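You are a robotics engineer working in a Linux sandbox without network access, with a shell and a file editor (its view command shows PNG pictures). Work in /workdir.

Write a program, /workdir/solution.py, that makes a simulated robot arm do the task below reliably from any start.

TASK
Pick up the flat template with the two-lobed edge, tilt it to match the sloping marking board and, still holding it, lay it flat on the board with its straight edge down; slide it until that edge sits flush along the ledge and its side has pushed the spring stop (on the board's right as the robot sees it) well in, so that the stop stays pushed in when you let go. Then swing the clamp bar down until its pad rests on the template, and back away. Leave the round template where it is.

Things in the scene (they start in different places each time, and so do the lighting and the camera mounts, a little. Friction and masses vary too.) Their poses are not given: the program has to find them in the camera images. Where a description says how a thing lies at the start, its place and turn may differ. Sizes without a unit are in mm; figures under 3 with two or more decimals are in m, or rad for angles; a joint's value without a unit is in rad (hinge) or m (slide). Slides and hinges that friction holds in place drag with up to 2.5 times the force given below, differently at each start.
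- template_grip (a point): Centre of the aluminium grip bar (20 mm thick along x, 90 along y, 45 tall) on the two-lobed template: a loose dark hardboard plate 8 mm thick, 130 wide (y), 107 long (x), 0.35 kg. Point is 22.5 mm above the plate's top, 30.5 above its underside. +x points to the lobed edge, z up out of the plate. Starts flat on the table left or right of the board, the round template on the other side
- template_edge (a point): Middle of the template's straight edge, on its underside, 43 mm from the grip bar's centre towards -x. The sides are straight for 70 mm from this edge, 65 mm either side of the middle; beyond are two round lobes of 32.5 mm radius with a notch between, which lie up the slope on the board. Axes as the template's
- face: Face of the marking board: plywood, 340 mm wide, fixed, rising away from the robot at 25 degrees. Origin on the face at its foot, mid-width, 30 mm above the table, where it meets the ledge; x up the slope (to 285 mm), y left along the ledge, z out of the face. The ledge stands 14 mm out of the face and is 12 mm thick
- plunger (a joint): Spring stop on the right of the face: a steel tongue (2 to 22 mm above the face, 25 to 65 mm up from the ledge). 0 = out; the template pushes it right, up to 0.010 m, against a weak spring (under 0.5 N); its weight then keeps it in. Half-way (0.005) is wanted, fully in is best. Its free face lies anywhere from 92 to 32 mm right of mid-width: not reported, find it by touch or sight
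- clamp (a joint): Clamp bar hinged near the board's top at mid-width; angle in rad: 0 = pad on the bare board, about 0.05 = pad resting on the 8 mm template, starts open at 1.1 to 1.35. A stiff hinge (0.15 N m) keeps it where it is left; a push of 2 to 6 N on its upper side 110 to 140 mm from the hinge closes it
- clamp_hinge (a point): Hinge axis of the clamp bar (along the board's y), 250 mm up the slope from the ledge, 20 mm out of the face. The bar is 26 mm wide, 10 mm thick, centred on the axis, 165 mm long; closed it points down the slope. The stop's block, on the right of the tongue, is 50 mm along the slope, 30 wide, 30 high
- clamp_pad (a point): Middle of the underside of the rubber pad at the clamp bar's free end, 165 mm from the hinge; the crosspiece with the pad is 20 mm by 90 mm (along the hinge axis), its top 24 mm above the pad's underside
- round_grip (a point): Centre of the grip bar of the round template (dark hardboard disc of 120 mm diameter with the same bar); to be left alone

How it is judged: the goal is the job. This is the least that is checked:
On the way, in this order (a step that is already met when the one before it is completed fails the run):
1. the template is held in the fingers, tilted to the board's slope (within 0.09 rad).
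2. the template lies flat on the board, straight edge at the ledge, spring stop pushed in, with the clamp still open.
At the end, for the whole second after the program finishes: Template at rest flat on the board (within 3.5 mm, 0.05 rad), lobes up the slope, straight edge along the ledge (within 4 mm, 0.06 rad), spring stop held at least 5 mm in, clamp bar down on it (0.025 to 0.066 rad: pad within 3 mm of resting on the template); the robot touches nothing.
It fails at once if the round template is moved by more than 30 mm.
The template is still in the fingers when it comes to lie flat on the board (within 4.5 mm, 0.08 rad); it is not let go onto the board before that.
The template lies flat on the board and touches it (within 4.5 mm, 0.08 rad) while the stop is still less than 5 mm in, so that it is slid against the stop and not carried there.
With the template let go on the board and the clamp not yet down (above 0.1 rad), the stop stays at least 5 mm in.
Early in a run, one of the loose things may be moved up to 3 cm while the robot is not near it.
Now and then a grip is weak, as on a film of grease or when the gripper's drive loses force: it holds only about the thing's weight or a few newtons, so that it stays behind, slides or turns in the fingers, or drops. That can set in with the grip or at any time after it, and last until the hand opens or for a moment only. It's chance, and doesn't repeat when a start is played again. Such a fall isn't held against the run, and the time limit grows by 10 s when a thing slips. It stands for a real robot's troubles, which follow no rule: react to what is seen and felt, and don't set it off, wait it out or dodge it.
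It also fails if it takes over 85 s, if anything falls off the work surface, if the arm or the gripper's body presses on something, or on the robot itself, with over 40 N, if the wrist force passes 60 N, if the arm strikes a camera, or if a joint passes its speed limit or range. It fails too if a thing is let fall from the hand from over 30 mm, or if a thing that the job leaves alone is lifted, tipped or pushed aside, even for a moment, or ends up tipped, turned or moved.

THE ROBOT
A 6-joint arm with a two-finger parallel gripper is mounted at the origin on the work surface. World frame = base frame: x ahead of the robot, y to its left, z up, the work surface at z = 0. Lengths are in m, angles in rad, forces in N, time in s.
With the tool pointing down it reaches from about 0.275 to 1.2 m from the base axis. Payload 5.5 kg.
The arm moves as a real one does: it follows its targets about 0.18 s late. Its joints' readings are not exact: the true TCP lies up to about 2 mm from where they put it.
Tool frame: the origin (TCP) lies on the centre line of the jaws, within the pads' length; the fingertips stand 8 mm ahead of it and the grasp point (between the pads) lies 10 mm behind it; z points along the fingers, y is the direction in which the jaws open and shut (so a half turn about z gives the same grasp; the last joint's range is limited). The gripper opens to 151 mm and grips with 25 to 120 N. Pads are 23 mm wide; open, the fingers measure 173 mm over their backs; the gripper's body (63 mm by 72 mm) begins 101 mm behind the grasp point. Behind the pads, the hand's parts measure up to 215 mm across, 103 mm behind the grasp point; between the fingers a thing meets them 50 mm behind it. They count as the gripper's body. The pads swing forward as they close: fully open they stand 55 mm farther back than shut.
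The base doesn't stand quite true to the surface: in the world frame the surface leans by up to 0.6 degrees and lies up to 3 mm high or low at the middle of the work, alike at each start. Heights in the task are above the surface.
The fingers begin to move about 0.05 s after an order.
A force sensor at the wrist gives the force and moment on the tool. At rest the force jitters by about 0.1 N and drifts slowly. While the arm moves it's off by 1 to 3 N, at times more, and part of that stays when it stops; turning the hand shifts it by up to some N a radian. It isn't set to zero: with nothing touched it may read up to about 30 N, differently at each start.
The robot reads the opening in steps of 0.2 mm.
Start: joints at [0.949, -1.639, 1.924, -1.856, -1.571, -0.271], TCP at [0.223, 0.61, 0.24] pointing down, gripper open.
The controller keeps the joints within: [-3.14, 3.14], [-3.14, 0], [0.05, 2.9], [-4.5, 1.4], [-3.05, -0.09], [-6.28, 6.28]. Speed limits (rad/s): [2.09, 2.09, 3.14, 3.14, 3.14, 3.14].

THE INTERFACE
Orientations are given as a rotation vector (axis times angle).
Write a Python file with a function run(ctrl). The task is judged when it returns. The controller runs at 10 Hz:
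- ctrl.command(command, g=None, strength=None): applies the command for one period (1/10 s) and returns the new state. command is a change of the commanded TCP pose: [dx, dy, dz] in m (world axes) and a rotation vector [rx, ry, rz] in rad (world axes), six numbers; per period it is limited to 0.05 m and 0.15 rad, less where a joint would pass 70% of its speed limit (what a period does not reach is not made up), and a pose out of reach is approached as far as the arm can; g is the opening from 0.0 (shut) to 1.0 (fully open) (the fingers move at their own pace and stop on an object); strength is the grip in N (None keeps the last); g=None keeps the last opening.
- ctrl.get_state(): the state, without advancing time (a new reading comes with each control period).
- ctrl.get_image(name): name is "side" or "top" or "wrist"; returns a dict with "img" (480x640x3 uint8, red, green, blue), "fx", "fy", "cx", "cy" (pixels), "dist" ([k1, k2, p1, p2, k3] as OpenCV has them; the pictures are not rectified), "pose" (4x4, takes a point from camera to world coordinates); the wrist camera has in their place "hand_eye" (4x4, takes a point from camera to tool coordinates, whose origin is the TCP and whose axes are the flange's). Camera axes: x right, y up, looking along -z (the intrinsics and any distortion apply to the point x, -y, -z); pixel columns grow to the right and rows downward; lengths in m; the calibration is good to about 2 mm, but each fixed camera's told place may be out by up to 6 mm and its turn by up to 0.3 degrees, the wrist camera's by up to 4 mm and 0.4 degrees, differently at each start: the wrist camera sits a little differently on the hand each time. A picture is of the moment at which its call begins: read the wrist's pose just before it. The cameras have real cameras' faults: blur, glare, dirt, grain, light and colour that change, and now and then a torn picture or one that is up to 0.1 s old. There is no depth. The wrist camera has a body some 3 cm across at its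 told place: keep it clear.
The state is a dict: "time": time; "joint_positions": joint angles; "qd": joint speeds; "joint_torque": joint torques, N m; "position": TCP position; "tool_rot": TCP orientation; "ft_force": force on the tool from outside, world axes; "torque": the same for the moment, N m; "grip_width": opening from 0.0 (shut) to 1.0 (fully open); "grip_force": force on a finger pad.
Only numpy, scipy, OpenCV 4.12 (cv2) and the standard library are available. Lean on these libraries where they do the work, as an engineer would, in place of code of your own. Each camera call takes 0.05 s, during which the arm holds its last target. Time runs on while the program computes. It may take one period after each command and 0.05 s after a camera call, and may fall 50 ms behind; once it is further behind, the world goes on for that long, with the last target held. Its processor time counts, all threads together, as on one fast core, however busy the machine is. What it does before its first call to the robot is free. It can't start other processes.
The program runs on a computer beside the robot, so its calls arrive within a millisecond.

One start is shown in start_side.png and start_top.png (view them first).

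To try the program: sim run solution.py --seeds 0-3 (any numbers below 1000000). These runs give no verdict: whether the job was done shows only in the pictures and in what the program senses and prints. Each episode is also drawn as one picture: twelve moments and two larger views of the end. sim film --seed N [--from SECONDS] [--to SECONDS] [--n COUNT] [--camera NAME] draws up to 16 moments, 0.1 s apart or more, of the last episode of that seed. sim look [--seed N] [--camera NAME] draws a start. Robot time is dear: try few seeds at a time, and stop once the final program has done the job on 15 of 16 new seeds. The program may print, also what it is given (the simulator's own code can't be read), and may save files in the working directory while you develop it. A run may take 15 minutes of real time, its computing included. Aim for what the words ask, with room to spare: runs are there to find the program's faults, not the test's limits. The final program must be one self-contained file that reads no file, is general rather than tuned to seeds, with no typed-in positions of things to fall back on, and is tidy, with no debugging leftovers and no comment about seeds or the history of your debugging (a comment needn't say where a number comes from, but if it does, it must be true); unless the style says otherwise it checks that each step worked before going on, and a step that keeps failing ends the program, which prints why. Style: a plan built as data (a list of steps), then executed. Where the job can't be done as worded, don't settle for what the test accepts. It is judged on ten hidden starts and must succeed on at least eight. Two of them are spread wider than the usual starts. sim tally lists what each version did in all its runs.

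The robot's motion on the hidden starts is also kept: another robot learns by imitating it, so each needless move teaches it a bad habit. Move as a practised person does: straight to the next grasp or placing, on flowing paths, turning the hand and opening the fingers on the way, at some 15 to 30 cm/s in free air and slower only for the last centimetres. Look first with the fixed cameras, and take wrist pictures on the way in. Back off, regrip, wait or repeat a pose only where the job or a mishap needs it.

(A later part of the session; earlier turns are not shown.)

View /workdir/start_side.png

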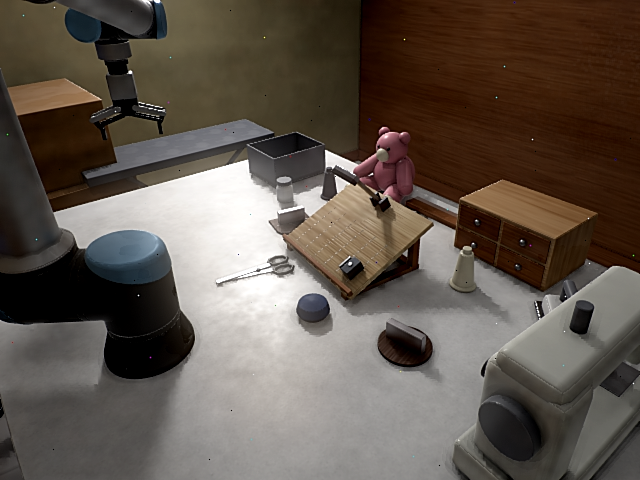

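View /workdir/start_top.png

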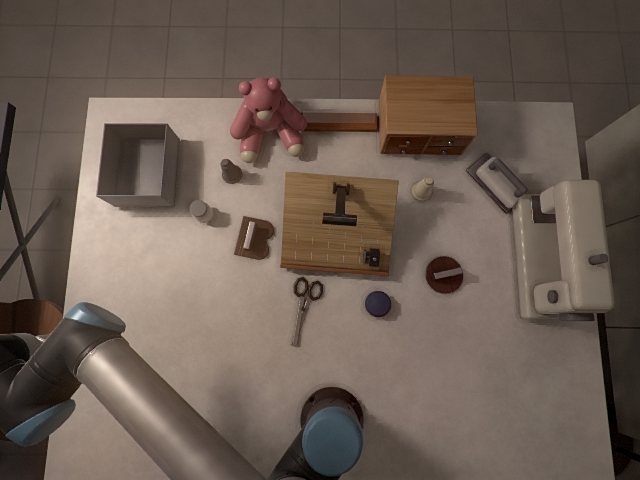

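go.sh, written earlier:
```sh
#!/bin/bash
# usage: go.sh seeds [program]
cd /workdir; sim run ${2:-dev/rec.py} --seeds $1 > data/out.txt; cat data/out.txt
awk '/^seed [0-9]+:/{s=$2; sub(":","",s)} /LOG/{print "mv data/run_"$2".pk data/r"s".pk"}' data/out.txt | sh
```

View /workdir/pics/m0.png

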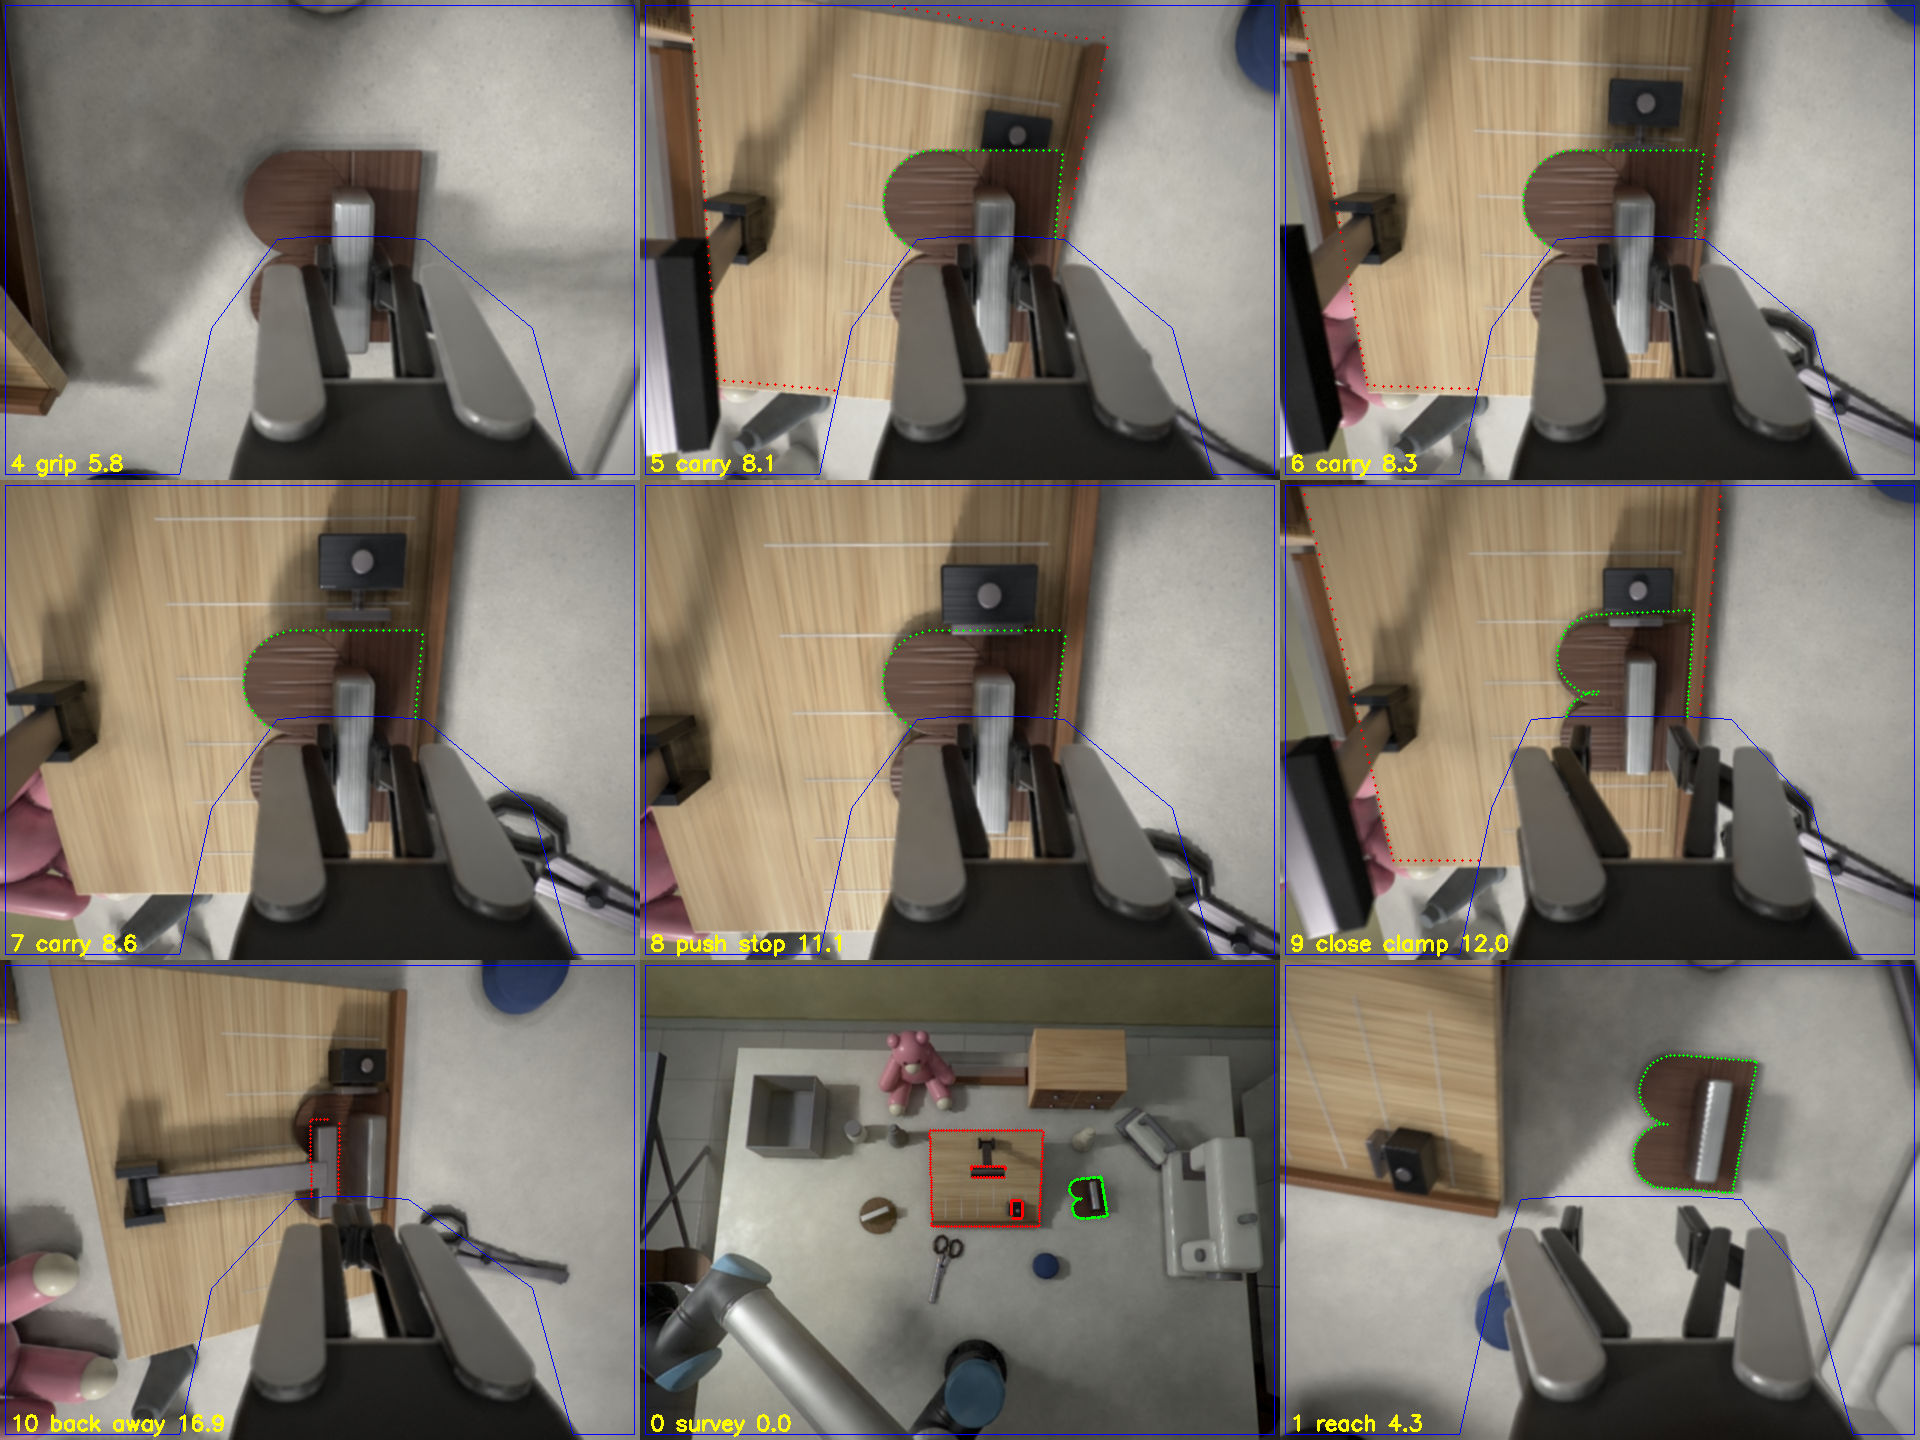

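```bash
cd /workdir; python3 - <<'E'
s=open('solution.py').read()
a=s.index("            x += least_squares("); b=s.index("        return Match(self.score(shape, place(*x)")
s=s[:a]+"""            offset, change = offset[found], 0 * x
            for scale in np.geomspace(reach, max(0.5, reach / 5), 5):      # reweighted against stray edges
                weight = 1 / np.sqrt(1 + ((J @ change - offset) / scale) ** 2)
                change = np.linalg.lstsq(J * weight[:, None], offset * weight, rcond=1e-3)[0]
            x += change
"""+s[b:]
s=s.replace("from scipy.optimize import least_squares\n","")
a=s.index("            rim = ["); b=s.index("    def project")
s=s[:a]+"""            finger = [(13, half - 1, 9), (13, half + 12, 9), (13, half - 1, -28), (20, half + 30, -22),
                      (13, 2, -100), (24, 48, -112), (-20, half + 30, -22), (-30, 52, -130), (-13, 2, -100)]
            body = [(24, 42, -108), (24, -42, -108), (-10, 60, -170), (-10, -60, -170)]
            for part in (finger, np.multiply(finger, (1, -1, 1)), body):
                hull = cv2.convexHull(self.project(apply(tool, np.array(part) * MM)).astype(np.int32))
                cv2.fillConvexPoly(self.clear, hull, 0)

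"""+s[b:]
open('solution.py','w').write(s)
E
cat > dev/t3.py <<'E'
import sys; sys.path.insert(0,'dev')
from show import *
np.set_printoptions(precision=1,suppress=True,linewidth=200)
L=pickle.load(open('data/r3.pk','rb')); B=L['marks'][0][3]['board']
ims=[]
BAR=Prism(rectangle(-10,10,-45,45),53,53,2)
for i in (3,4,5,6,7,8,9,10):
    v=mk(L['shots'][i])
    if i>4:
        m=refine_board(v,B); T=inv(B)@m.pose; b=find_block(v,m.pose,np.arange(-100,-70,2)*MM,(4,3,2))
        print(i,m.score,T[:3,3]*1e3,rotvec_of(T)*1e3,'block',b.score,(inv(m.pose)@b.pose)[:3,3]*1e3)
        draw(v,FACE,m.pose,(0,0,255)); draw(v,BLOCK,b.pose,(0,0,255))
    if 4<=i<9: draw(v,PLATE,v.tool@inv(GRASP),(0,255,0));draw(v,BAR,v.tool@inv(GRASP),(0,255,0))
    cv2.drawContours(v.im,cv2.findContours(v.clear,cv2.RETR_LIST,cv2.CHAIN_APPROX_SIMPLE)[0],-1,(255,0,0),1)
    if i in(3,4,7,8):ims.append(cv2.resize(v.im[30:,180:580],None,fx=2,fy=2,interpolation=cv2.INTER_CUBIC))
cv2.imwrite('pics/m0.png',np.vstack([np.hstack(ims[r:r+2]) for r in (0,2)]))
E
python3 dev/t3.py
```

View /workdir/pics/m0.png

```text
5 0.7431837102447607 [1.1 5.  2.4] [-0.  -0.   1.5] block 0.4621562640139472 [  0. -84.  -0.]
6 0.676263905565521 [ 4.3 -6.6 14.4] [-0.  -0.   5.3] block 0.5004396673572423 [  0.  -71.6  -0. ]
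7 0.6368816980143717 [0.2 2.7 2.3] [-0.  -0.   8.6] block 0.6175005651372424 [  0.  -82.3   0. ]
8 0.5973977809076542 [-0.7  3.6  1.6] [-0.  -0.   9.2] block 0.6827026044454959 [  0.  -83.6   0. ]
9 0.6668016904916593 [ 3.6 -8.1 15.9] [-0.  -0.   5.4] block 0.5509891981203802 [  0.  -71.5   0. ]
10 0.9303827251788931 [ 0.3  4.3 -1.4] [-0.  -0.   4.1] block 0.5868285586480749 [ -0.  -83.3   0. ]
```

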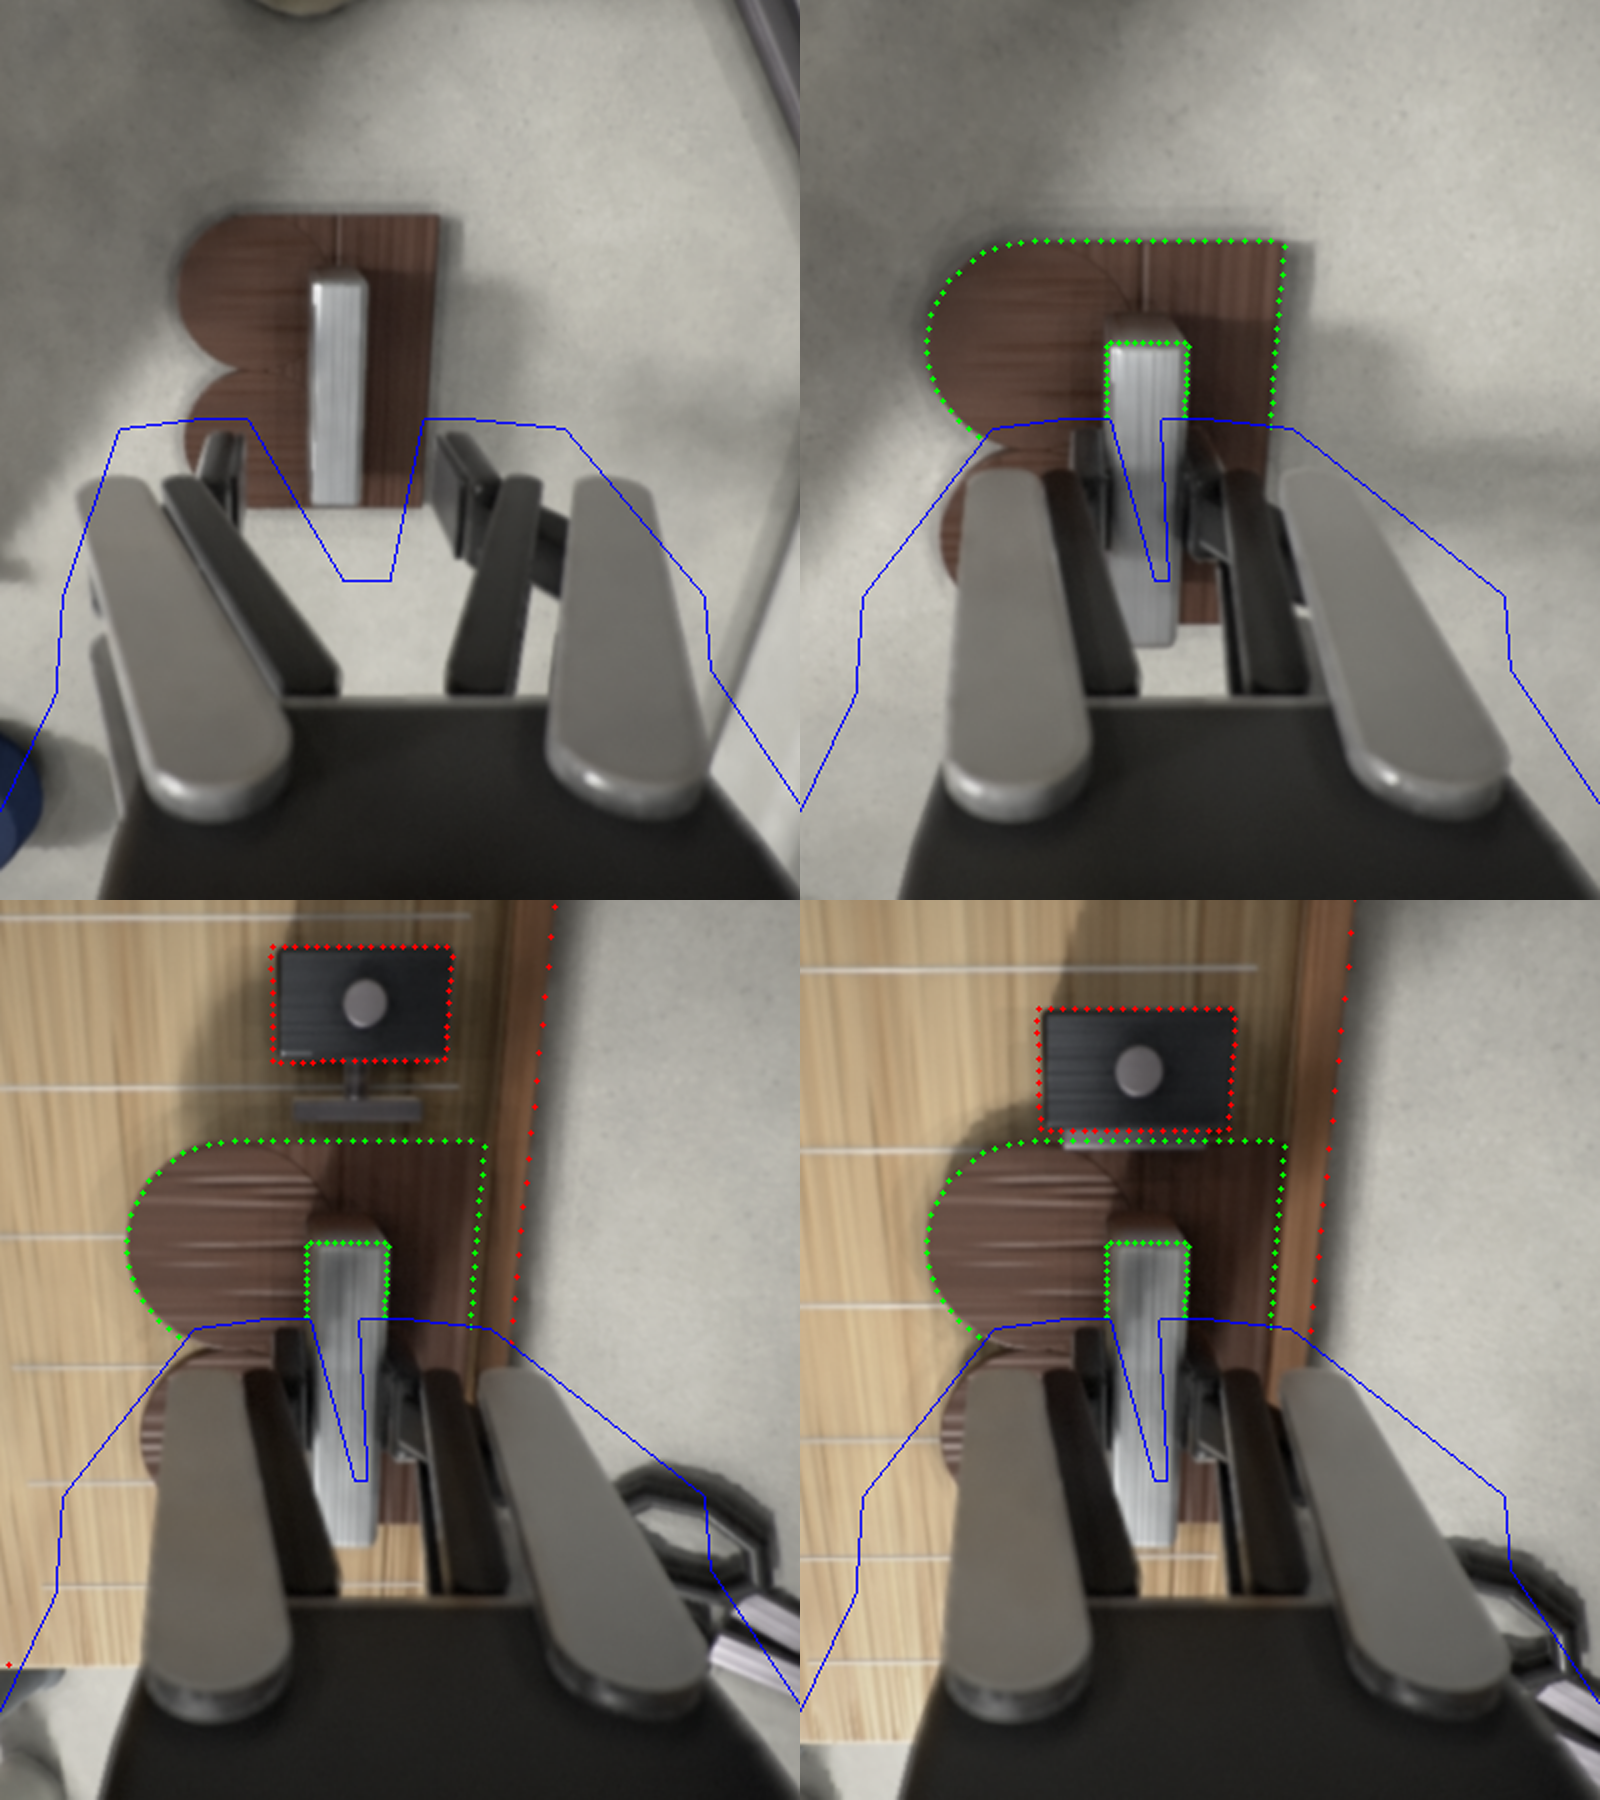

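```bash
cd /workdir; python3 - <<'E'
s=open('solution.py').read()
def rep(a,b):
    global s
    assert s.count(a)==1,a
    s=s.replace(a,b)
def between(a,b,new):
    global s
    i=s.index(a); j=s.index(b,i) if b else len(s)
    s=s[:i]+new+s[j:]
rep("SEATED_GAP = 4 * MM ","SEATED_GAP = 6 * MM ")
rep('''def require(condition, complaint):
    if not condition:
        raise Failed(complaint)
''','''class Lost(Failed):
    """The template has to be found and gripped anew."""


def require(condition, complaint, failure=Failed):
    if not condition:
        raise failure(complaint)
''')
rep("    def __init__(self, corners, low, high, spacing):\n        corners = np.array([*corners, corners[0]]) * MM",
    "    def __init__(self, corners, low, high, spacing, closed=True):\n        corners = np.array([*corners, corners[0]] if closed else corners) * MM")
rep("(-43, 65)], 0, 8, 4)","(-43, 65)], 0, 8, 3)")
between("FACE = Prism","\n# Weights","""FACE = Prism(rectangle(-12, 285, -170, 170), -12, 0, 8)
NEAR_RIM = Prism([(285, 170), (-12, 170), (-12, -170), (285, -170)], -12, 0, 5, closed=False)
for rim in (FACE, NEAR_RIM):
    rim.high = np.where(rim.xy[:, 0] < 0, 14 * MM, 0)       # the ledge stands out of the face


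def hand_parts(opening):
    \"\"\"Corners, in the tool frame, of convex parts that cover the hand as the wrist camera sees it.\"\"\"
    half = opening / MM / 2
    pad = [(x, half + y, z) for x in (-13, 13) for y in (0, 11) for z in (-28, 9)]
    links = [(22, half + 8, -55), (22, half + 34, -55), (14, 7, -119), (20, 44, -130)]
    body = [(21, 44, -130), (21, -44, -130), (10, 44, -165), (10, -44, -165)]
    return [np.array(part) * (MM, side * MM, MM) for part in (pad, links, body) for side in (-1, 1)]

""")
between("            half = opening / MM / 2\n            finger","    def project","""            for part in hand_parts(opening):
                hull = cv2.convexHull(self.project(apply(tool, part)).astype(np.int32))
                cv2.fillConvexPoly(self.clear, hull, 0)

""")
rep("0.35 * len(shape.xy)","0.3 * len(shape.xy)")
between("def refine_board","def find_clamp",'''def refine_board(view, board):
    """Correct the board's place on the table in a wrist picture."""
    return view.fit(NEAR_RIM, WOOD, board_at, (board[0, 3], board[1, 3], yaw_of(board)), (18, 10, 5, 3))


def find_block(view, board, sides):
    """The stop's block, tried at the given places along the ledge."""
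    def place(x, y):
        return board @ pose((x, y, 0))
    slack, reaches = (1, (2, 2)) if view.tool is None else (2, (5, 3))
    start = max(sides, key=lambda y: view.score(BLOCK, place(0, y), STEEL, slack))
    found = view.fit(BLOCK, STEEL, place, (0, start), reaches).pose
    return Match(view.score(BLOCK, found, STEEL, slack), found)


''')
between("def find_template_in_hand","# ------------",'''def find_fallen_template(view, board):
    """The template anywhere on the table or the board, or lying askew on something."""
    (x, y, _), r = view.eye, 0.4
    extent = WORKSPACE if view.tool is None else (x - r, x + r, y - r, y + r)
    planes = {"table": np.eye(4), "board": board}
    matches = {"table": find_template(view, planes["table"], extent),
               "board": find_template(view, board, (-0.12, 0.3, -0.28, 0.28))}
    if view.tool is None:
        return best_of(matches.values())
    match = best_of(view.fit(PLATE, HARDBOARD, lambda *p: m.pose @ pose(p[:3], p[3:]), np.zeros(6), (14, 9, 5, 3))
                    for m in matches.values())
    for plane in planes.values():
        T = inv(plane) @ match.pose
        if abs(T[2, 3]) < 8 * MM and T[2, 2] > np.cos(0.09):
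            return Match(match.score, plane @ flattened(T))
    return match


def find_template_in_hand(view, held):
    """The gripped template, which can only have slid along the pads and turned between them."""
    def place(y, z, roll):
        return view.tool @ held @ pose((0, y, z + 35 * MM), roll * X) @ pose(-35 * MM * Z)
    unmoved = Match(view.score(PLATE, place(0, 0, 0), HARDBOARD), place(0, 0, 0))
    if unmoved.score > CONVINCING:
        return unmoved
    starts = sorted(product(np.arange(-30, 31, 10) * MM, np.array([-24, -12, 0, 10]) * MM, (-0.3, 0, 0.3)),
                    key=lambda start: -view.score(PLATE, place(*start), HARDBOARD, slack=4))
    moved = best_of(view.fit(PLATE, HARDBOARD, place, start, (14, 8, 4, 3)) for start in [(0, 0, 0), *starts[:3]])
    return moved if moved.score > max(unmoved.score + 0.2, PLAUSIBLE) else unmoved


''')
rep('''def apply(T, points):''','''def flattened(T):
    return level(T[0, 3], T[1, 3], yaw_of(T))


def apply(T, points):''')
between("def footing","def clamp_at","")
s=s.replace("footing(","flattened(")
between("    def move_fingers","    def corners",'''    def wait(self, periods):
        for _ in range(periods):
            self.step(self.coords)

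    def move_fingers(self, opening, done):
        """Set the opening and wait until done() holds; say whether it came to hold."""
        self.opening_wanted = opening
        for _ in range(10):
            self.wait(1)
            if done():
                return True
        return False

''')
rep("""        for _ in range(3):
            self.step(self.coords)

    def feel""","""        self.wait(3)

    def feel""")
between("    def feel","# ------------",'''    def feel(self, frame, axis, zero, force, expected, margin, keep=(0, 0, 0)):
        """Move along -axis of the frame until pushed back with `force`; say whether that happened.

        Contact is expected within `margin` of the distance `expected`, and the hand creeps there.
        Along the other axes it keeps pressing with the forces in `keep`, counted from `zero`.
        """
        R, keep, along = frame[:3, :3], np.array(keep), np.eye(3)[axis]
        creep = CREEP * PERIOD * np.sqrt(STIFFNESS[2] / STIFFNESS[axis])
        gone = 0
        while gone < expected + 2 * margin + 2 * creep:
            felt = (self.force - zero) @ R
            if felt[axis] > force:
                # The target runs ahead of the hand: take it back until only a light pressure is left.
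                lead = (self.state["position"] - self.coords[:3]) @ R[:, axis]
                self.nudge(R[:, axis] * max(lead - 0.5 * force / STIFFNESS[axis], 0))
                return True
            advance = np.clip(expected - margin - gone, creep, SLIDE * PERIOD)
            self.nudge(R @ (0.25 * (keep > 0) * (felt - keep) / STIFFNESS - advance * along))
            gone += advance
        return False


''')
between("class Job:",None,'''class Job:
    """What is known of the scene, and the steps that change it."""

    def __init__(self, ctrl):
        self.arm = Arm(ctrl)
        self.home = self.arm.tool
        self.board = None           # pose of the board's face
        self.block = None           # y on the board of the left side of the stop's block
        self.doubt = 13 * MM        # how far ledge and stop may be from where they were seen
        self.clamp = None           # angle of the open clamp
        self.template = None        # pose in which the template last lay
        self.held = None            # its pose in the tool frame, as the wrist camera sees it
        self.depth_error = 0        # by how much that camera misjudges the template's height
        self.slipped = False        # it has moved in the fingers since it was gripped
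        self.aloft = False          # it has been lifted and not yet laid down
        self.zero = None            # wrist force just before it touched the board

    # -- what is known

    def on_board(self, T):
        return inv(self.board) @ T

    def in_hand(self):
        return self.held @ pose(-self.depth_error * Z)

    def seat(self):
        """Where the template's frame belongs, in the board's frame."""
        return np.array([EDGE_TO_BAR, self.block + SEATED_GAP + HALF_WIDTH, 0])

    def off_seat(self):
        """How far the held template is commanded to be from its seat."""
        return self.on_board(self.arm.target @ self.in_hand())[:3, 3] - self.seat()

    def landing(self, height=0):
        """The tool pose that holds the template parallel to the face, clear of face, ledge and stop."""
        clear = self.doubt + 5 * MM
        gap = 4 * MM + 0.4 * self.doubt + 6 * MM * self.slipped
        return self.board @ pose(self.seat() + (clear, STOP_TRAVEL + clear, gap + height)) @ inv(self.in_hand())

    def gripping(self):
        return 14 * MM < self.arm.opening < 25 * MM

    def require_grip(self):
        require(self.gripping(), "the template is not in the fingers", Lost)

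    def require_seated(self, template, tolerance):
        T = self.on_board(template)
        x, y, _ = T[:3, 3] - self.seat()
        require(abs(x) < tolerance and abs(yaw_of(T)) < 0.04, "the template is not along the ledge", Lost)
        require(y < tolerance, "the stop is not pushed in", Lost)

    def watch_grip(self, view):
        """Follow the template's place in the hand; return its change since the last look."""
        held = inv(view.tool) @ find_template_in_hand(view, self.held).pose
        change, self.held = inv(self.held) @ held, held
        self.slipped |= norm(change[:3, 3]) > 2 * MM
        return change

    def watch_board(self, view):
        """Correct the places of ledge and stop; say whether both were seen."""
        board = refine_board(view, self.board)
        if board.score < PLAUSIBLE or norm(self.on_board(board.pose)[:3, 3]) > 30 * MM:
            return False
        block = find_block(view, board.pose, self.block + np.arange(-21, 22, 3) * MM)
        if block.score < PLAUSIBLE:
            return False
        self.board = board.pose
        self.block = self.on_board(block.pose)[1, 3]
        return True

    # -- ways

    def around_clamp(self, start, end):
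        """A waypoint in front of the board if the straight way would pass close to the open clamp."""
        frame = flattened(self.board)
        a, b = apply(inv(frame), [start[:3, 3], end[:3, 3]])
        if a[1] * b[1] > 0 or min(abs(a[1]), abs(b[1])) < 0.1:
            return []
        share = a[1] / (a[1] - b[1])
        if a[0] + share * (b[0] - a[0]) < -0.05:
            return []
        c0, c1 = self.arm.corners([Waypoint(start), Waypoint(end)])[1:]
        via = c0 + share * (c1 - c0)
        via[:2] = apply(frame, (-0.07, 0, 0))[:2]
        return [Waypoint(from_coords(via), FAST, 0.18)]

    def way_to_grasp(self):
        here, grasp = self.arm.target, self.template @ GRASP
        offset = inv(self.template) @ here @ inv(GRASP)
        x, y, height = offset[:3, 3]
        if abs(x) < 10 * MM and abs(y) < 0.05 and height < 0.06 and norm(rotvec_of(offset)) < 0.15:
            return [Waypoint(grasp, NEAR)]          # the bar is still between the fingers
        near = np.hypot(x, y) < 0.08
        above = self.template @ pose((0.07 if near else 0.15 * self.template[2, 2] ** 4) * Z) @ GRASP
        rise = (0.06 - height) if near else (0.15 - here[2, 3])
        path = [Waypoint(pose(rise * Z) @ here, FAST, 0.015)] if rise > 0 else []
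        return [*path, *self.around_clamp(path[0].pose if path else here, above),
                Waypoint(above, FAST, 0.02 if near else 0.08),
                Waypoint(self.template @ pose(0.035 * Z) @ GRASP, 0.2), Waypoint(grasp, NEAR)]

    def way_to_board(self):
        here = self.arm.target
        template = here @ self.in_hand()
        x, y, z = self.off_seat()
        if abs(x) < 0.03 and -3 * MM < y < 0.08 and z < 0.01 and norm(rotvec_of(self.on_board(template))) < 0.15:
            return [Waypoint(self.landing(), 0.05)]         # it is on the board already
        x, _, z = apply(inv(flattened(self.board)), template[:3, 3])
        board_beside = FOOT_HEIGHT + np.tan(SLOPE) * max(x + 0.08, 0)
        lift = max(board_beside + 0.05, 0.12, z + 0.05) - z
        return [Waypoint(pose(lift * Z) @ here, FAST, lift - max(board_beside + 0.005 - z, 0.03)),
                Waypoint(self.landing(0.08), FAST, 0.04),
                Waypoint(self.landing(0.012), 0.15), Waypoint(self.landing(), 0.04)]

    def fingertips_on_clamp(self, angle, gap=0):
        """The tool pose in which the shut fingertips are `gap` off the clamp bar's upper side."""
        bar = clamp_at(self.board, angle)
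        T = flattened(self.board) @ pose(rotvec=0.25 * angle * Y) @ GRASP     # leaning away from the bar
        corner = TIP_HALF_THICKNESS * T[:3, 1] * np.tanh(5 * T[:3, 1] @ bar[:3, 2])
        T[:3, 3] = apply(bar, (-PUSH_RADIUS, 0, 5 * MM + gap)) + corner - FINGERTIP * T[:3, 2]
        return T

    def way_over_clamp(self):
        clear = pose(0.06 * self.board[:3, 2]) @ self.arm.target
        tip = apply(clamp_at(self.board, self.clamp), (-175 * MM, 0, 5 * MM))
        risen, over = clear.copy(), self.fingertips_on_clamp(self.clamp, 0.03)
        risen[2, 3] = over[2, 3] = max(tip[2] + 0.04, over[2, 3])
        swing = [Waypoint(self.fingertips_on_clamp(angle), 0.15, 0.008)
                 for angle in np.linspace(max(self.clamp, 0.3), CLAMP_RESTING + 0.15, 10)]
        return [Waypoint(clear, FAST, 0.02), Waypoint(risen, FAST, 0.05), Waypoint(over, FAST, 0.04), *swing,
                Waypoint(self.fingertips_on_clamp(CLAMP_RESTING, 6 * MM), 0.05)]

    # -- steps of the job

    def survey(self):
        top = self.arm.look("top")
        board = find_board(top)
        if board.score < CONVINCING:
            top = self.arm.look("top")
            board = best_of([board, find_board(top)])
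        require(board.score > PLAUSIBLE, "the board is not to be seen")
        self.board = board.pose
        block = find_block(top, self.board, np.arange(-120, -36, 2) * MM)
        self.block = self.on_board(block.pose)[1, 3]
        score, self.clamp = find_clamp(top, self.board, np.arange(1.0, 1.46, 0.01))
        require(min(block.score, score) > 0.35, "the stop or the clamp is not to be seen")
        template = find_template(top, np.eye(4), WORKSPACE)
        if template.score < CONVINCING:
            template = best_of([template, find_template(top, np.eye(4), WORKSPACE, colour=WOOD),
                                find_template(self.arm.look("side"), np.eye(4), WORKSPACE)])
        require(template.score > PLAUSIBLE, "the two-lobed template is not to be seen")
        self.template = template.pose

    def reach(self):
        arm = self.arm
        arm.opening_wanted = OPEN
        path = self.way_to_grasp()
        looks, seen = [0.17, 0.10, 0.06] if len(path) > 1 else [], False
        for left in arm.follow(path):
            if looks and left < looks[0]:
                looks.pop(0)
                match = find_template_near(arm.look("wrist"), self.template)
                if match.score > CONVINCING:
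                    self.template = self.template @ flattened(inv(self.template) @ match.pose)
                    arm.retarget(self.template @ GRASP)
                    seen = True
                require(seen or looks, "the template is not where it was seen", Lost)

    def grip(self):
        arm = self.arm
        firm = arm.move_fingers(0, lambda: arm.state["grip_force"] > GRIP_STRENGTH / 2)
        self.require_grip()
        require(firm, "the fingers do not grip firmly", Lost)
        view = arm.look("wrist")
        expected = view.tool @ inv(GRASP)
        match = view.fit(PLATE, HARDBOARD, lambda *p: expected @ level(*p), np.zeros(4), (12, 6, 3, 3))
        self.held = inv(view.tool) @ (match.pose if match.score > PLAUSIBLE else expected)
        self.depth_error = (GRASP @ self.held)[2, 3]
        self.slipped = False

    def carry(self):
        arm = self.arm
        lift_checked, self.aloft = self.aloft, True
        start = arm.tool[2, 3]
        looks = [0.075, 0.035, 0.01]
        for left in arm.follow(self.way_to_board(), end_speed=CREEP):
            self.require_grip()
            if not lift_checked and arm.tool[2, 3] > start + 15 * MM:
                lift_checked = True
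                slip = self.watch_grip(arm.look("wrist"))
                require(norm(slip[:3, 3]) < 4 * MM, "the template slips as it is lifted", Lost)
            elif looks and left < looks[0]:
                looks = [mark for mark in looks if mark < left]
                view = arm.look("wrist")
                self.watch_grip(view)
                if self.watch_board(view):
                    self.doubt = 4 * MM
                arm.retarget(self.landing())
        self.zero = arm.force

    def lay_flat(self):
        gap = self.off_seat()[2]
        touched = self.arm.feel(self.board, 2, self.zero, 5, gap, gap)
        self.require_grip()
        self.watch_grip(self.arm.look("wrist"))
        template = self.arm.tool @ self.in_hand()
        require(self.on_board(template)[2, 2] > np.cos(0.05), "the template has turned in the fingers")
        self.aloft, self.template = False, self.board @ flattened(self.on_board(template))
        require(touched, "the template gives way in the fingers", Lost)

    def slide_to_ledge(self):
        touched = self.arm.feel(self.board, 0, self.zero, 6, self.off_seat()[0], self.doubt, keep=(0, 0, 5))
        self.require_grip()
        require(touched, "the template did not meet the ledge", Lost)

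    def push_stop(self):
        arm = self.arm
        stopped = arm.feel(self.board, 1, self.zero, 10, self.off_seat()[1], self.doubt, keep=(3, 0, 5))
        view = arm.look("wrist")
        self.watch_grip(view)
        self.template = self.board @ flattened(self.on_board(view.tool @ self.in_hand()))
        if self.watch_board(view) or not stopped:
            self.require_seated(self.template, 4 * MM if stopped else 2 * MM)

    def let_go(self):
        require(self.arm.move_fingers(46 * MM, lambda: self.arm.opening > 32 * MM), "the fingers do not open")

    def close_clamp(self):
        arm = self.arm
        checked = arm.opening_wanted == 0
        for _ in arm.follow(self.way_over_clamp(), end_speed=CREEP):
            if not checked and self.on_board(arm.tool)[2, 3] > GRASP_HEIGHT + 0.035:
                checked = True
                view = arm.look("wrist")
                match = find_template_near(view, self.template)
                if match.score > CONVINCING and self.watch_board(view):
                    self.require_seated(match.pose, 4.5 * MM)
                arm.opening_wanted = 0
        require(arm.feel(self.board, 2, arm.force, 6, 6 * MM, 6 * MM), "the clamp's pad did not meet the template")

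    def look_back(self):
        """Rise from the clamp and see at what angle it stands."""
        arm = self.arm
        arm.move([Waypoint(pose(0.13 * self.board[:3, 2]) @ arm.target)])
        arm.wait(1)
        score, angle = find_clamp(arm.look("wrist"), self.board, np.arange(0, 1.46, 0.02))
        if score > 0.4:
            self.clamp = angle
        return score > 0.4

    def back_away(self):
        require(not self.look_back() or self.clamp < 0.2, "the clamp is not down")

    # -- steps after a mishap

    def put_down(self):
        """Open the hand, first lowering the template to where it lay if it is still held."""
        arm = self.arm
        arm.wait(2)
        if self.aloft and self.gripping():
            self.watch_grip(arm.look("wrist"))
            if (inv(self.template) @ arm.tool @ self.in_hand())[2, 3] > 10 * MM:
                rest = self.template @ pose(8 * MM * Z) @ inv(self.in_hand())
                for _ in arm.follow([Waypoint(rest, NEAR)]):
                    if not self.gripping():
                        break
                arm.wait(1)
        self.aloft = False
        require(arm.move_fingers(OPEN, lambda: arm.opening > OPEN - 3 * MM), "the fingers do not open")

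    def find_again(self):
        view = self.arm.look("wrist")
        match = find_template_near(view, self.template)
        moved = inv(self.template) @ match.pose
        if match.score > 0.8 and abs(moved[2, 3]) < 6 * MM:
            self.template = self.template @ flattened(moved)
            return
        match = find_fallen_template(view, self.board)
        if match.score < 0.8:
            match = best_of([match, find_fallen_template(self.arm.look("top"), self.board)])
        require(match.score > CONVINCING, "the template is not to be seen the right way up")
        self.template = match.pose

    def clear_view(self):
        """Draw the hand up and back, so that the cameras see more of what was under it."""
        c = self.arm.coords.copy()
        risen = from_coords(np.r_[c[:2], max(c[2], 0.16), c[3:]])
        side = 1 if self.on_board(risen)[1, 3] > 0 else -1
        out = np.r_[apply(flattened(self.board), (-0.05, side * 0.3, 0.25)), 0, 0, c[5]]
        if norm(out[:3] - c[:3]) < 0.05:
            out[:3] = self.home[:3, 3] * (1, side, 1)
        self.arm.move([Waypoint(risen, FAST, 0.03), Waypoint(from_coords(out))])
        self.arm.wait(2)


# ---------------------------------------------------------------- the plan

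# A step that fails is followed by its `repair` steps, and the plan goes on from `resume`
# (from the step itself if none is named). Whenever the template is lost, REGAIN comes instead.
Step = namedtuple("Step", "name action repair resume", defaults=((), None))

REGAIN = [
    Step("put down", Job.put_down),
    Step("find the template again", Job.find_again, [Step("clear the view", Job.clear_view)]),
]
PLAN = [
    Step("survey", Job.survey),
    Step("reach", Job.reach, REGAIN),
    Step("grip", Job.grip),
    Step("carry", Job.carry),
    Step("lay flat", Job.lay_flat, resume="carry"),
    Step("slide to ledge", Job.slide_to_ledge),
    Step("push stop", Job.push_stop),
    Step("let go", Job.let_go),
    Step("close clamp", Job.close_clamp, [Step("look at the clamp", Job.look_back)]),
    Step("back away", Job.back_away, resume="close clamp"),
]


def plan_from(name):
    return PLAN[[step.name for step in PLAN].index(name):]


def run(ctrl):
    job, to_do, failures = Job(ctrl), list(PLAN), Counter()
    while to_do:
        step = to_do[0]
        try:
            step.action(job)
            to_do.pop(0)
        except Failed as why:
            failures[step.name] += 1
            if failures[step.name] >= TRIES:
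                print(f"Giving up: '{step.name}' failed {TRIES} times, last because {why}.")
                return
            print(f"'{step.name}' failed: {why}.")
            if isinstance(why, Lost):
                to_do = REGAIN + plan_from("reach")
            else:
                to_do = [*step.repair, *(plan_from(step.resume) if step.resume else to_do)]
    print("Done: the template is seated and clamped.")
''')
open('solution.py','w').write(s)
E
sed -i "s/^S.PLAN\[:\]=.*/&; S.REGAIN[:]=[traced(s) for s in S.REGAIN]/; s/'find_template_in_hand'):/'find_template_in_hand','find_fallen_template'):/" dev/rec.py
cat >> dev/an.py <<'E'
    # touch residuals
    for k,m in enumerate(L['marks']):
        if m[0] in('lay flat','slide to ledge','push stop','close clamp'):
            j=m[3]; st=L['steps'][m[2]-1][2]; T=inv(j['board'])@pose(st['position'],st['tool_rot'])
            H=T@j['held']@pose(-j['depth_error']*Z); seat=np.array([.043,j['block']+SEATED_GAP+.065,0])
            F=np.array([s[2]['ft_force'] for s in L['steps'][m[2]-2:m[2]+2]])-j['zero']
            print('  @',m[0],(T[:3,3] if m[0]=='close clamp' else H[:3,3]-seat)*1e3,'Fmax',abs(F@B[:3,:3]).max(0))
E
dev/go.sh 0-3; python3 dev/an.py 0 1 2 3
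```

```text
seed 0: ran (19.04 s, 0.39 s of it while the program computed)
  peaks (forces smoothed over 0.04 s; joint_speed as a share of its limit): {'wrist_N': 35.39, 'joint_speed': 0.59}
  printed:
    Done: the template is seated and clamped.
    LOG 226163_8889
seed 1: ran (31.69 s, 0.39 s of it while the program computed)
  peaks (forces smoothed over 0.04 s; joint_speed as a share of its limit): {'wrist_N': 47.97, 'joint_speed': 0.64}
  printed:
    'back away' failed: the clamp is not down.
    'back away' failed: the clamp is not down.
    'back away' failed: the clamp is not down.
    Giving up: 'back away' failed 4 times, last because the clamp is not down.
    LOG 226173_8888
seed 2: ran (19.14 s, 0.39 s of it while the program computed)
  peaks (forces smoothed over 0.04 s; joint_speed as a share of its limit): {'wrist_N': 25.79, 'joint_speed': 0.65}
  printed:
    Done: the template is seated and clamped.
    LOG 226162_8890
seed 3: ran (19.46 s, 0.41 s of it while the program computed)
  peaks (forces smoothed over 0.04 s; joint_speed as a share of its limit): {'wrist_N': 40.91, 'joint_speed': 0.63}
  printed:
    Done: the template is seated and clamped.
    LOG 226163_8891
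seed 0 drawn, picture: /workdir/pics/film_19_0.png
seed 1 drawn, picture: /workdir/pics/film_19_1.png
seed 2 drawn, picture: /workdir/pics/film_19_2.png
seed 3 drawn, picture: /workdir/pics/film_19_3.png
4 run
== seed 0 survey 0.0, reach 5.0, grip 5.3, carry 8.7, lay flat 9.4, slide to ledge 10.3, push stop 11.7, let go 11.9, close clamp 16.6, back away 17.7,
board [504.6  57.9  30. ] yaw -0.086 block -54.9 clamp 0.08
    0.0 survey      top   find_board             0.91 [ 4.6 -1.4 -2.1] [ -5.    0.  -10.8] (87 ms)
    0.0 survey      top   find_block             0.92 [  2.4 -55.2  -1.9] [ -5.    0.  -10.8] (11 ms)
    0.0 survey      top   find_clamp             0.90 1.320 (11 ms)
    0.0 survey      top   find_template          0.97 [ 482.3 -258.9    0. ] [    0.      0.  -2103.8] (271 ms)
    3.8 reach       wrist find_template          0.98 [ 485.8 -279.6   -0.4] [    0.      0.  -2087.1] (11 ms)
    4.2 reach       wrist find_template          0.92 [ 484.7 -279.2    0.3] [    0.      0.  -2089.4] (10 ms)
    4.3 reach       wrist find_template          0.91 [ 484.5 -278.8   -0.5] [    0.      0.  -2088.2] (7 ms)
    5.7 carry       wrist find_template_in_hand  0.86 [-0.9 -0.2  0. ] [-0.   0.  -3.3] (0 ms)
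    7.8 carry       wrist find_template_in_hand  0.70 [-0.9 -0.2  0. ] [-0.  -0.  -3.3] (67 ms)
    7.8 carry       wrist refine_board           0.73 [ 0.9 -0.6 -0.4] [0.6 0.  1.2] (0 ms)
    7.8 carry       wrist find_block             0.79 [  0.4 -54.5  -0.5] [0.6 0.  1.2] (7 ms)
    8.1 carry       wrist find_template_in_hand  0.58 [-0.9 -0.2  0. ] [-0.  -0.  -3.3] (67 ms)
    8.1 carry       wrist refine_board           0.87 [ 0.6 -0.4 -0.3] [0.5 0.  1. ] (3 ms)
    8.1 carry       wrist find_block             0.77 [  0.1 -54.7  -0.3] [0.5 0.  1. ] (4 ms)
    8.5 carry       wrist find_template_in_hand  0.68 [-0.9 -0.2  0. ] [-0.  -0.  -3.3] (67 ms)
    8.5 carry       wrist refine_board           0.89 [ 0.4 -0.3 -0.2] [0.4 0.  0.9] (0 ms)
    8.5 carry       wrist find_block             0.74 [ -0.2 -54.8  -0.2] [0.4 0.  0.9] (8 ms)
    9.4 lay flat    wrist find_template_in_hand  0.64 [-0.9 -0.2  0. ] [-0.  -0.  -3.3] (67 ms)
   11.7 push stop   wrist find_template_in_hand  0.38 [-0.9 -0.2  0. ] [-0.  -0.  -3.3] (66 ms)
   11.7 push stop   wrist refine_board           0.89 [0. 0. 0.] [0. 0. 0.] (4 ms)
   11.7 push stop   wrist find_block             0.74 [ -0.8 -54.9   0. ] [0. 0. 0.] (3 ms)
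   12.4 close clamp wrist find_template          0.55 [42.1 16.3  8.9] [ 0.4 -0.  22.9] (14 ms)
   17.7 back away   wrist find_clamp             0.51 0.080 (19 ms)
  held [-0.9 -0.2  0. ] [-0.   0.  -3.3]
  @ lay flat [ 8.9 19.1  2.7] Fmax [12.5  0.4 40.2]
  @ slide to ledge [-0.5 19.   3.4] Fmax [11.3  2.1  2.7]
  @ push stop [ 0.3 -0.5  2.8] Fmax [ 2.5 13.1  8.4]
  @ close clamp [122.7   0.   42.9] Fmax [ 1.1  1.1 26.5]
== seed 1 survey 0.0, reach 3.8, grip 4.1, carry 6.9, lay flat 7.9, slide to ledge 8.9, push stop 10.2, let go 10.4, close clamp 14.7, back away 15.8, close clamp 19.5, back away 20.6, close clamp 24.4, back away 25.5, close clamp 29.2, back away 30.3,
board [438.2 103.9  30. ] yaw 0.100 block -88.3 clamp 1.24
    0.0 survey      top   find_board             0.81 [-6.7  4.9  3.1] [-0.9 -0.  -2. ] (91 ms)
    0.0 survey      top   find_block             0.96 [ -8.1 -78.6   3.2] [-0.9 -0.  -2. ] (11 ms)
    0.0 survey      top   find_clamp             0.81 1.250 (12 ms)
    0.0 survey      top   find_template          0.95 [404.5 406.    0. ] [  0.    0.  262.2] (283 ms)
    2.5 reach       wrist find_template          0.94 [412.  399.    0.8] [  0.    0.  283.6] (7 ms)
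    2.8 reach       wrist find_template          0.90 [433.7 388.4   1.2] [  0.    0.  280.9] (11 ms)
    3.1 reach       wrist find_template          0.96 [435.5 388.1   1.3] [  0.    0.  282.4] (11 ms)
    4.5 carry       wrist find_template_in_hand  0.91 [ 2.2 -0.2  1.2] [-0.  -0.  -2.5] (0 ms)
    6.0 carry       wrist find_template_in_hand  0.88 [ 2.2 -0.2  1.2] [-0.  -0.  -2.5] (4 ms)
    6.0 carry       wrist refine_board           0.84 [ 1.2 -2.1 -0.6] [-0.4 -0.  -0.8] (0 ms)
    6.0 carry       wrist find_block             0.80 [  0.3 -89.5  -0.5] [-0.4 -0.  -0.8] (7 ms)
    6.3 carry       wrist find_template_in_hand  0.90 [ 2.2 -0.2  1.2] [-0.   0.  -2.5] (0 ms)
    6.3 carry       wrist refine_board           0.99 [ 0.6 -1.6 -0.3] [-0.1  0.  -0.2] (0 ms)
    6.3 carry       wrist find_block             0.93 [ -0.  -88.4  -0.3] [-0.1  0.  -0.2] (7 ms)
    6.7 carry       wrist find_template_in_hand  0.70 [ 2.2 -0.2  1.2] [-0.   0.  -2.5] (0 ms)
    6.7 carry       wrist refine_board           0.95 [ 0.4 -0.3 -0.2] [-0.2 -0.  -0.5] (3 ms)
    6.7 carry       wrist find_block             0.96 [  0.1 -88.4  -0.2] [-0.2 -0.  -0.5] (4 ms)
    7.9 lay flat    wrist find_template_in_hand  0.72 [ 2.2 -0.2  1.2] [-0.   0.  -2.5] (0 ms)
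   10.2 push stop   wrist find_template_in_hand  0.56 [ 2.2 -0.2  1.2] [ 0.   0.  -2.5] (67 ms)
   10.2 push stop   wrist refine_board           0.93 [0. 0. 0.] [0. 0. 0.] (3 ms)
   10.2 push stop   wrist find_block             0.96 [ -0.8 -88.3   0. ] [0. 0. 0.] (4 ms)
   10.9 close clamp wrist find_template          0.66 [ 43.  -10.6   2.3] [-0.2  0.   0. ] (7 ms)
   15.8 back away   wrist find_clamp             0.52 1.220 (19 ms)
   20.6 back away   wrist find_clamp             0.50 1.220 (19 ms)
   25.5 back away   wrist find_clamp             0.56 1.240 (18 ms)
   30.3 back away   wrist find_clamp             0.50 1.240 (22 ms)
  held [ 2.2 -0.2  1.2] [-0.   0.  -2.5]
  @ lay flat [ 9.9 18.7  1.4] Fmax [13.  3. 50.]
  @ slide to ledge [-1.  18.7  2.6] Fmax [16.2  1.9  3.4]
  @ push stop [-0.1 -0.   1.5] Fmax [ 2.6 13.7 12.1]
  @ close clamp [122.7  -0.   44.6] Fmax [ 2.6  1.6 22.8]
  @ close clamp [122.6  -0.   44.5] Fmax [ 2.   0.8 23.6]
  @ close clamp [122.6  -0.   44.6] Fmax [ 2.   1.4 23.9]
  @ close clamp [122.6  -0.   44.6] Fmax [ 2.2  1.7 23.4]
== seed 2 survey 0.0, reach 5.5, grip 5.8, carry 8.8, lay flat 9.5, slide to ledge 10.5, push stop 11.8, let go 12.0, close clamp 16.7, back away 17.8,
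board [ 426.8 -109.5   30. ] yaw -0.074 block -63.3 clamp 1.24
    0.0 survey      top   find_board             0.89 [ 7.3  1.4 -3.4] [-3.1  0.  -6.6] (91 ms)
    0.0 survey      top   find_block             0.52 [  5.9 -63.6  -3.2] [-3.1  0.  -6.6] (12 ms)
    0.0 survey      top   find_clamp             0.87 1.240 (7 ms)
    0.0 survey      top   find_template          0.95 [ 512.7 -367.4    0. ] [   0.     0.  -203.8] (271 ms)
    4.3 reach       wrist find_template          0.97 [ 519.2 -355.6   -3.2] [   0.     0.  -204.8] (12 ms)
    4.6 reach       wrist find_template          0.97 [ 519.2 -355.3   -2.7] [   0.     0.  -204.8] (11 ms)
    4.8 reach       wrist find_template          0.92 [ 519.3 -355.1   -2.7] [   0.     0.  -204.7] (9 ms)
    6.2 carry       wrist find_template_in_hand  0.84 [-1.7 -0.  -3. ] [ 0.   0.  -1.9] (0 ms)
    7.9 carry       wrist find_template_in_hand  0.86 [-1.7 -0.  -3. ] [ 0.   0.  -1.9] (0 ms)
    7.9 carry       wrist refine_board           0.91 [ 0.2  0.3 -0.1] [-0.2  0.  -0.3] (4 ms)
    7.9 carry       wrist find_block             0.72 [ -0.2 -63.3  -0.1] [-0.2  0.  -0.3] (3 ms)
    8.2 carry       wrist find_template_in_hand  0.79 [-1.7 -0.  -3. ] [ 0.   0.  -1.9] (3 ms)
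    8.2 carry       wrist refine_board           0.95 [ 0.2  0.6 -0.1] [-0.2  0.  -0.3] (0 ms)
    8.2 carry       wrist find_block             0.82 [ -0.3 -63.1  -0.1] [-0.2  0.  -0.3] (7 ms)
    8.6 carry       wrist find_template_in_hand  0.63 [-1.7 -0.  -3. ] [ 0.   0.  -1.9] (67 ms)
    8.6 carry       wrist refine_board           0.92 [ 0.3  0.3 -0.1] [-0.1  0.  -0.2] (0 ms)
    8.6 carry       wrist find_block             0.86 [ -0.2 -63.2  -0.1] [-0.1  0.  -0.2] (7 ms)
    9.5 lay flat    wrist find_template_in_hand  0.68 [-1.7 -0.  -3. ] [ 0.  -0.  -1.9] (67 ms)
   11.8 push stop   wrist find_template_in_hand  0.41 [-1.7 -0.  -3. ] [ 0.  -0.  -1.9] (63 ms)
   11.8 push stop   wrist refine_board           0.84 [0. 0. 0.] [0. 0. 0.] (3 ms)
   11.8 push stop   wrist find_block             0.84 [ -0.7 -63.3  -0. ] [0. 0. 0.] (7 ms)
   12.5 close clamp wrist find_template          0.62 [42.1 10.2  2.3] [ -0.1  -0.  -12.1] (11 ms)
   17.8 back away   wrist find_clamp             0.35 0.580 (19 ms)
  held [-1.7 -0.  -3. ] [ 0.   0.  -1.9]
  @ lay flat [ 9.1 18.8  2.8] Fmax [ 7.7  5.1 28.6]
  @ slide to ledge [-1.6 18.8  3.6] Fmax [16.   3.3  3.1]
  @ push stop [-0.7  0.   2.8] Fmax [ 2.3 13.7 15.8]
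  @ close clamp [122.4  -0.   42.2] Fmax [ 1.8  4.2 26.1]
== seed 3 survey 0.0, reach 5.5, grip 5.8, carry 9.3, lay flat 10.0, slide to ledge 10.8, push stop 12.1, let go 12.4, close clamp 17.0, back away 18.1,
board [460.3 -22.2  30. ] yaw 0.028 block -84.2 clamp 0.06
    0.0 survey      top   find_board             0.96 [ 0.9 -4.5 -0.4] [-3.1  0.  -6.7] (96 ms)
    0.0 survey      top   find_block             0.51 [ -0.3 -85.7  -0.2] [-3.1  0.  -6.7] (7 ms)
    0.0 survey      top   find_clamp             0.84 1.290 (11 ms)
    0.0 survey      top   find_template          0.97 [ 548.5 -368.5    0. ] [   0.    0. 1698.] (294 ms)
    4.4 reach       wrist find_template          0.97 [ 569.9 -372.9   -2.7] [   0.    0. 1700.] (11 ms)
    4.6 reach       wrist find_template          0.97 [ 569.2 -372.9   -1.8] [   0.     0.  1698.4] (11 ms)
    4.9 reach       wrist find_template          0.97 [ 568.8 -373.1   -0.9] [   0.     0.  1701.9] (11 ms)
    6.3 carry       wrist find_template_in_hand  0.88 [-0.  -0.1 -0.6] [-0.  -0.  -0.8] (0 ms)
    8.3 carry       wrist find_template_in_hand  0.84 [-0.  -0.1 -0.6] [-0.  -0.  -0.8] (0 ms)
    8.3 carry       wrist refine_board           0.88 [ 0.6 -0.4 -0.3] [0.3 0.  0.7] (3 ms)
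    8.3 carry       wrist find_block             0.79 [  0.5 -84.   -0.3] [0.3 0.  0.7] (3 ms)
    8.7 carry       wrist find_template_in_hand  0.77 [-0.  -0.1 -0.6] [-0.  -0.  -0.8] (0 ms)
    8.7 carry       wrist refine_board           0.88 [ 0.8  0.8 -0.4] [-1.  0. -2.] (4 ms)
    8.7 carry       wrist find_block             0.85 [  0.4 -84.1  -0.3] [-1.  0. -2.] (7 ms)
    9.0 carry       wrist find_template_in_hand  0.53 [-0.  -0.1 -0.6] [-0.  -0.  -0.8] (67 ms)
    9.0 carry       wrist refine_board           0.92 [ 0.4 -0.4 -0.2] [0.3 0.  0.7] (0 ms)
    9.0 carry       wrist find_block             0.93 [  0.3 -84.2  -0.2] [0.3 0.  0.7] (8 ms)
   10.0 lay flat    wrist find_template_in_hand  0.56 [-0.  -0.1 -0.6] [-0.  -0.  -0.8] (67 ms)
   12.1 push stop   wrist find_template_in_hand  0.42 [-0.  -0.1 -0.6] [-0.  -0.  -0.8] (67 ms)
   12.1 push stop   wrist refine_board           0.87 [0. 0. 0.] [0. 0. 0.] (3 ms)
   12.1 push stop   wrist find_block             0.98 [ -0.2 -84.2   0. ] [0. 0. 0.] (6 ms)
   12.9 close clamp wrist find_template          0.35 [ 39.2 -59.6 -16.7] [   0.3    0.1 -343.6] (15 ms)
   18.1 back away   wrist find_clamp             0.76 0.060 (19 ms)
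  held [-0.  -0.1 -0.6] [-0.  -0.  -0.8]
  @ lay flat [ 9.5 18.7  3. ] Fmax [10.9  6.  43.5]
  @ slide to ledge [-0.3 18.9  3.8] Fmax [14.   2.4  2. ]
  @ push stop [ 0.5 -0.   3. ] Fmax [ 3.2 12.5 13.5]
  @ close clamp [122.6  -0.1  42.7] Fmax [ 2.3  3.  23. ]
```

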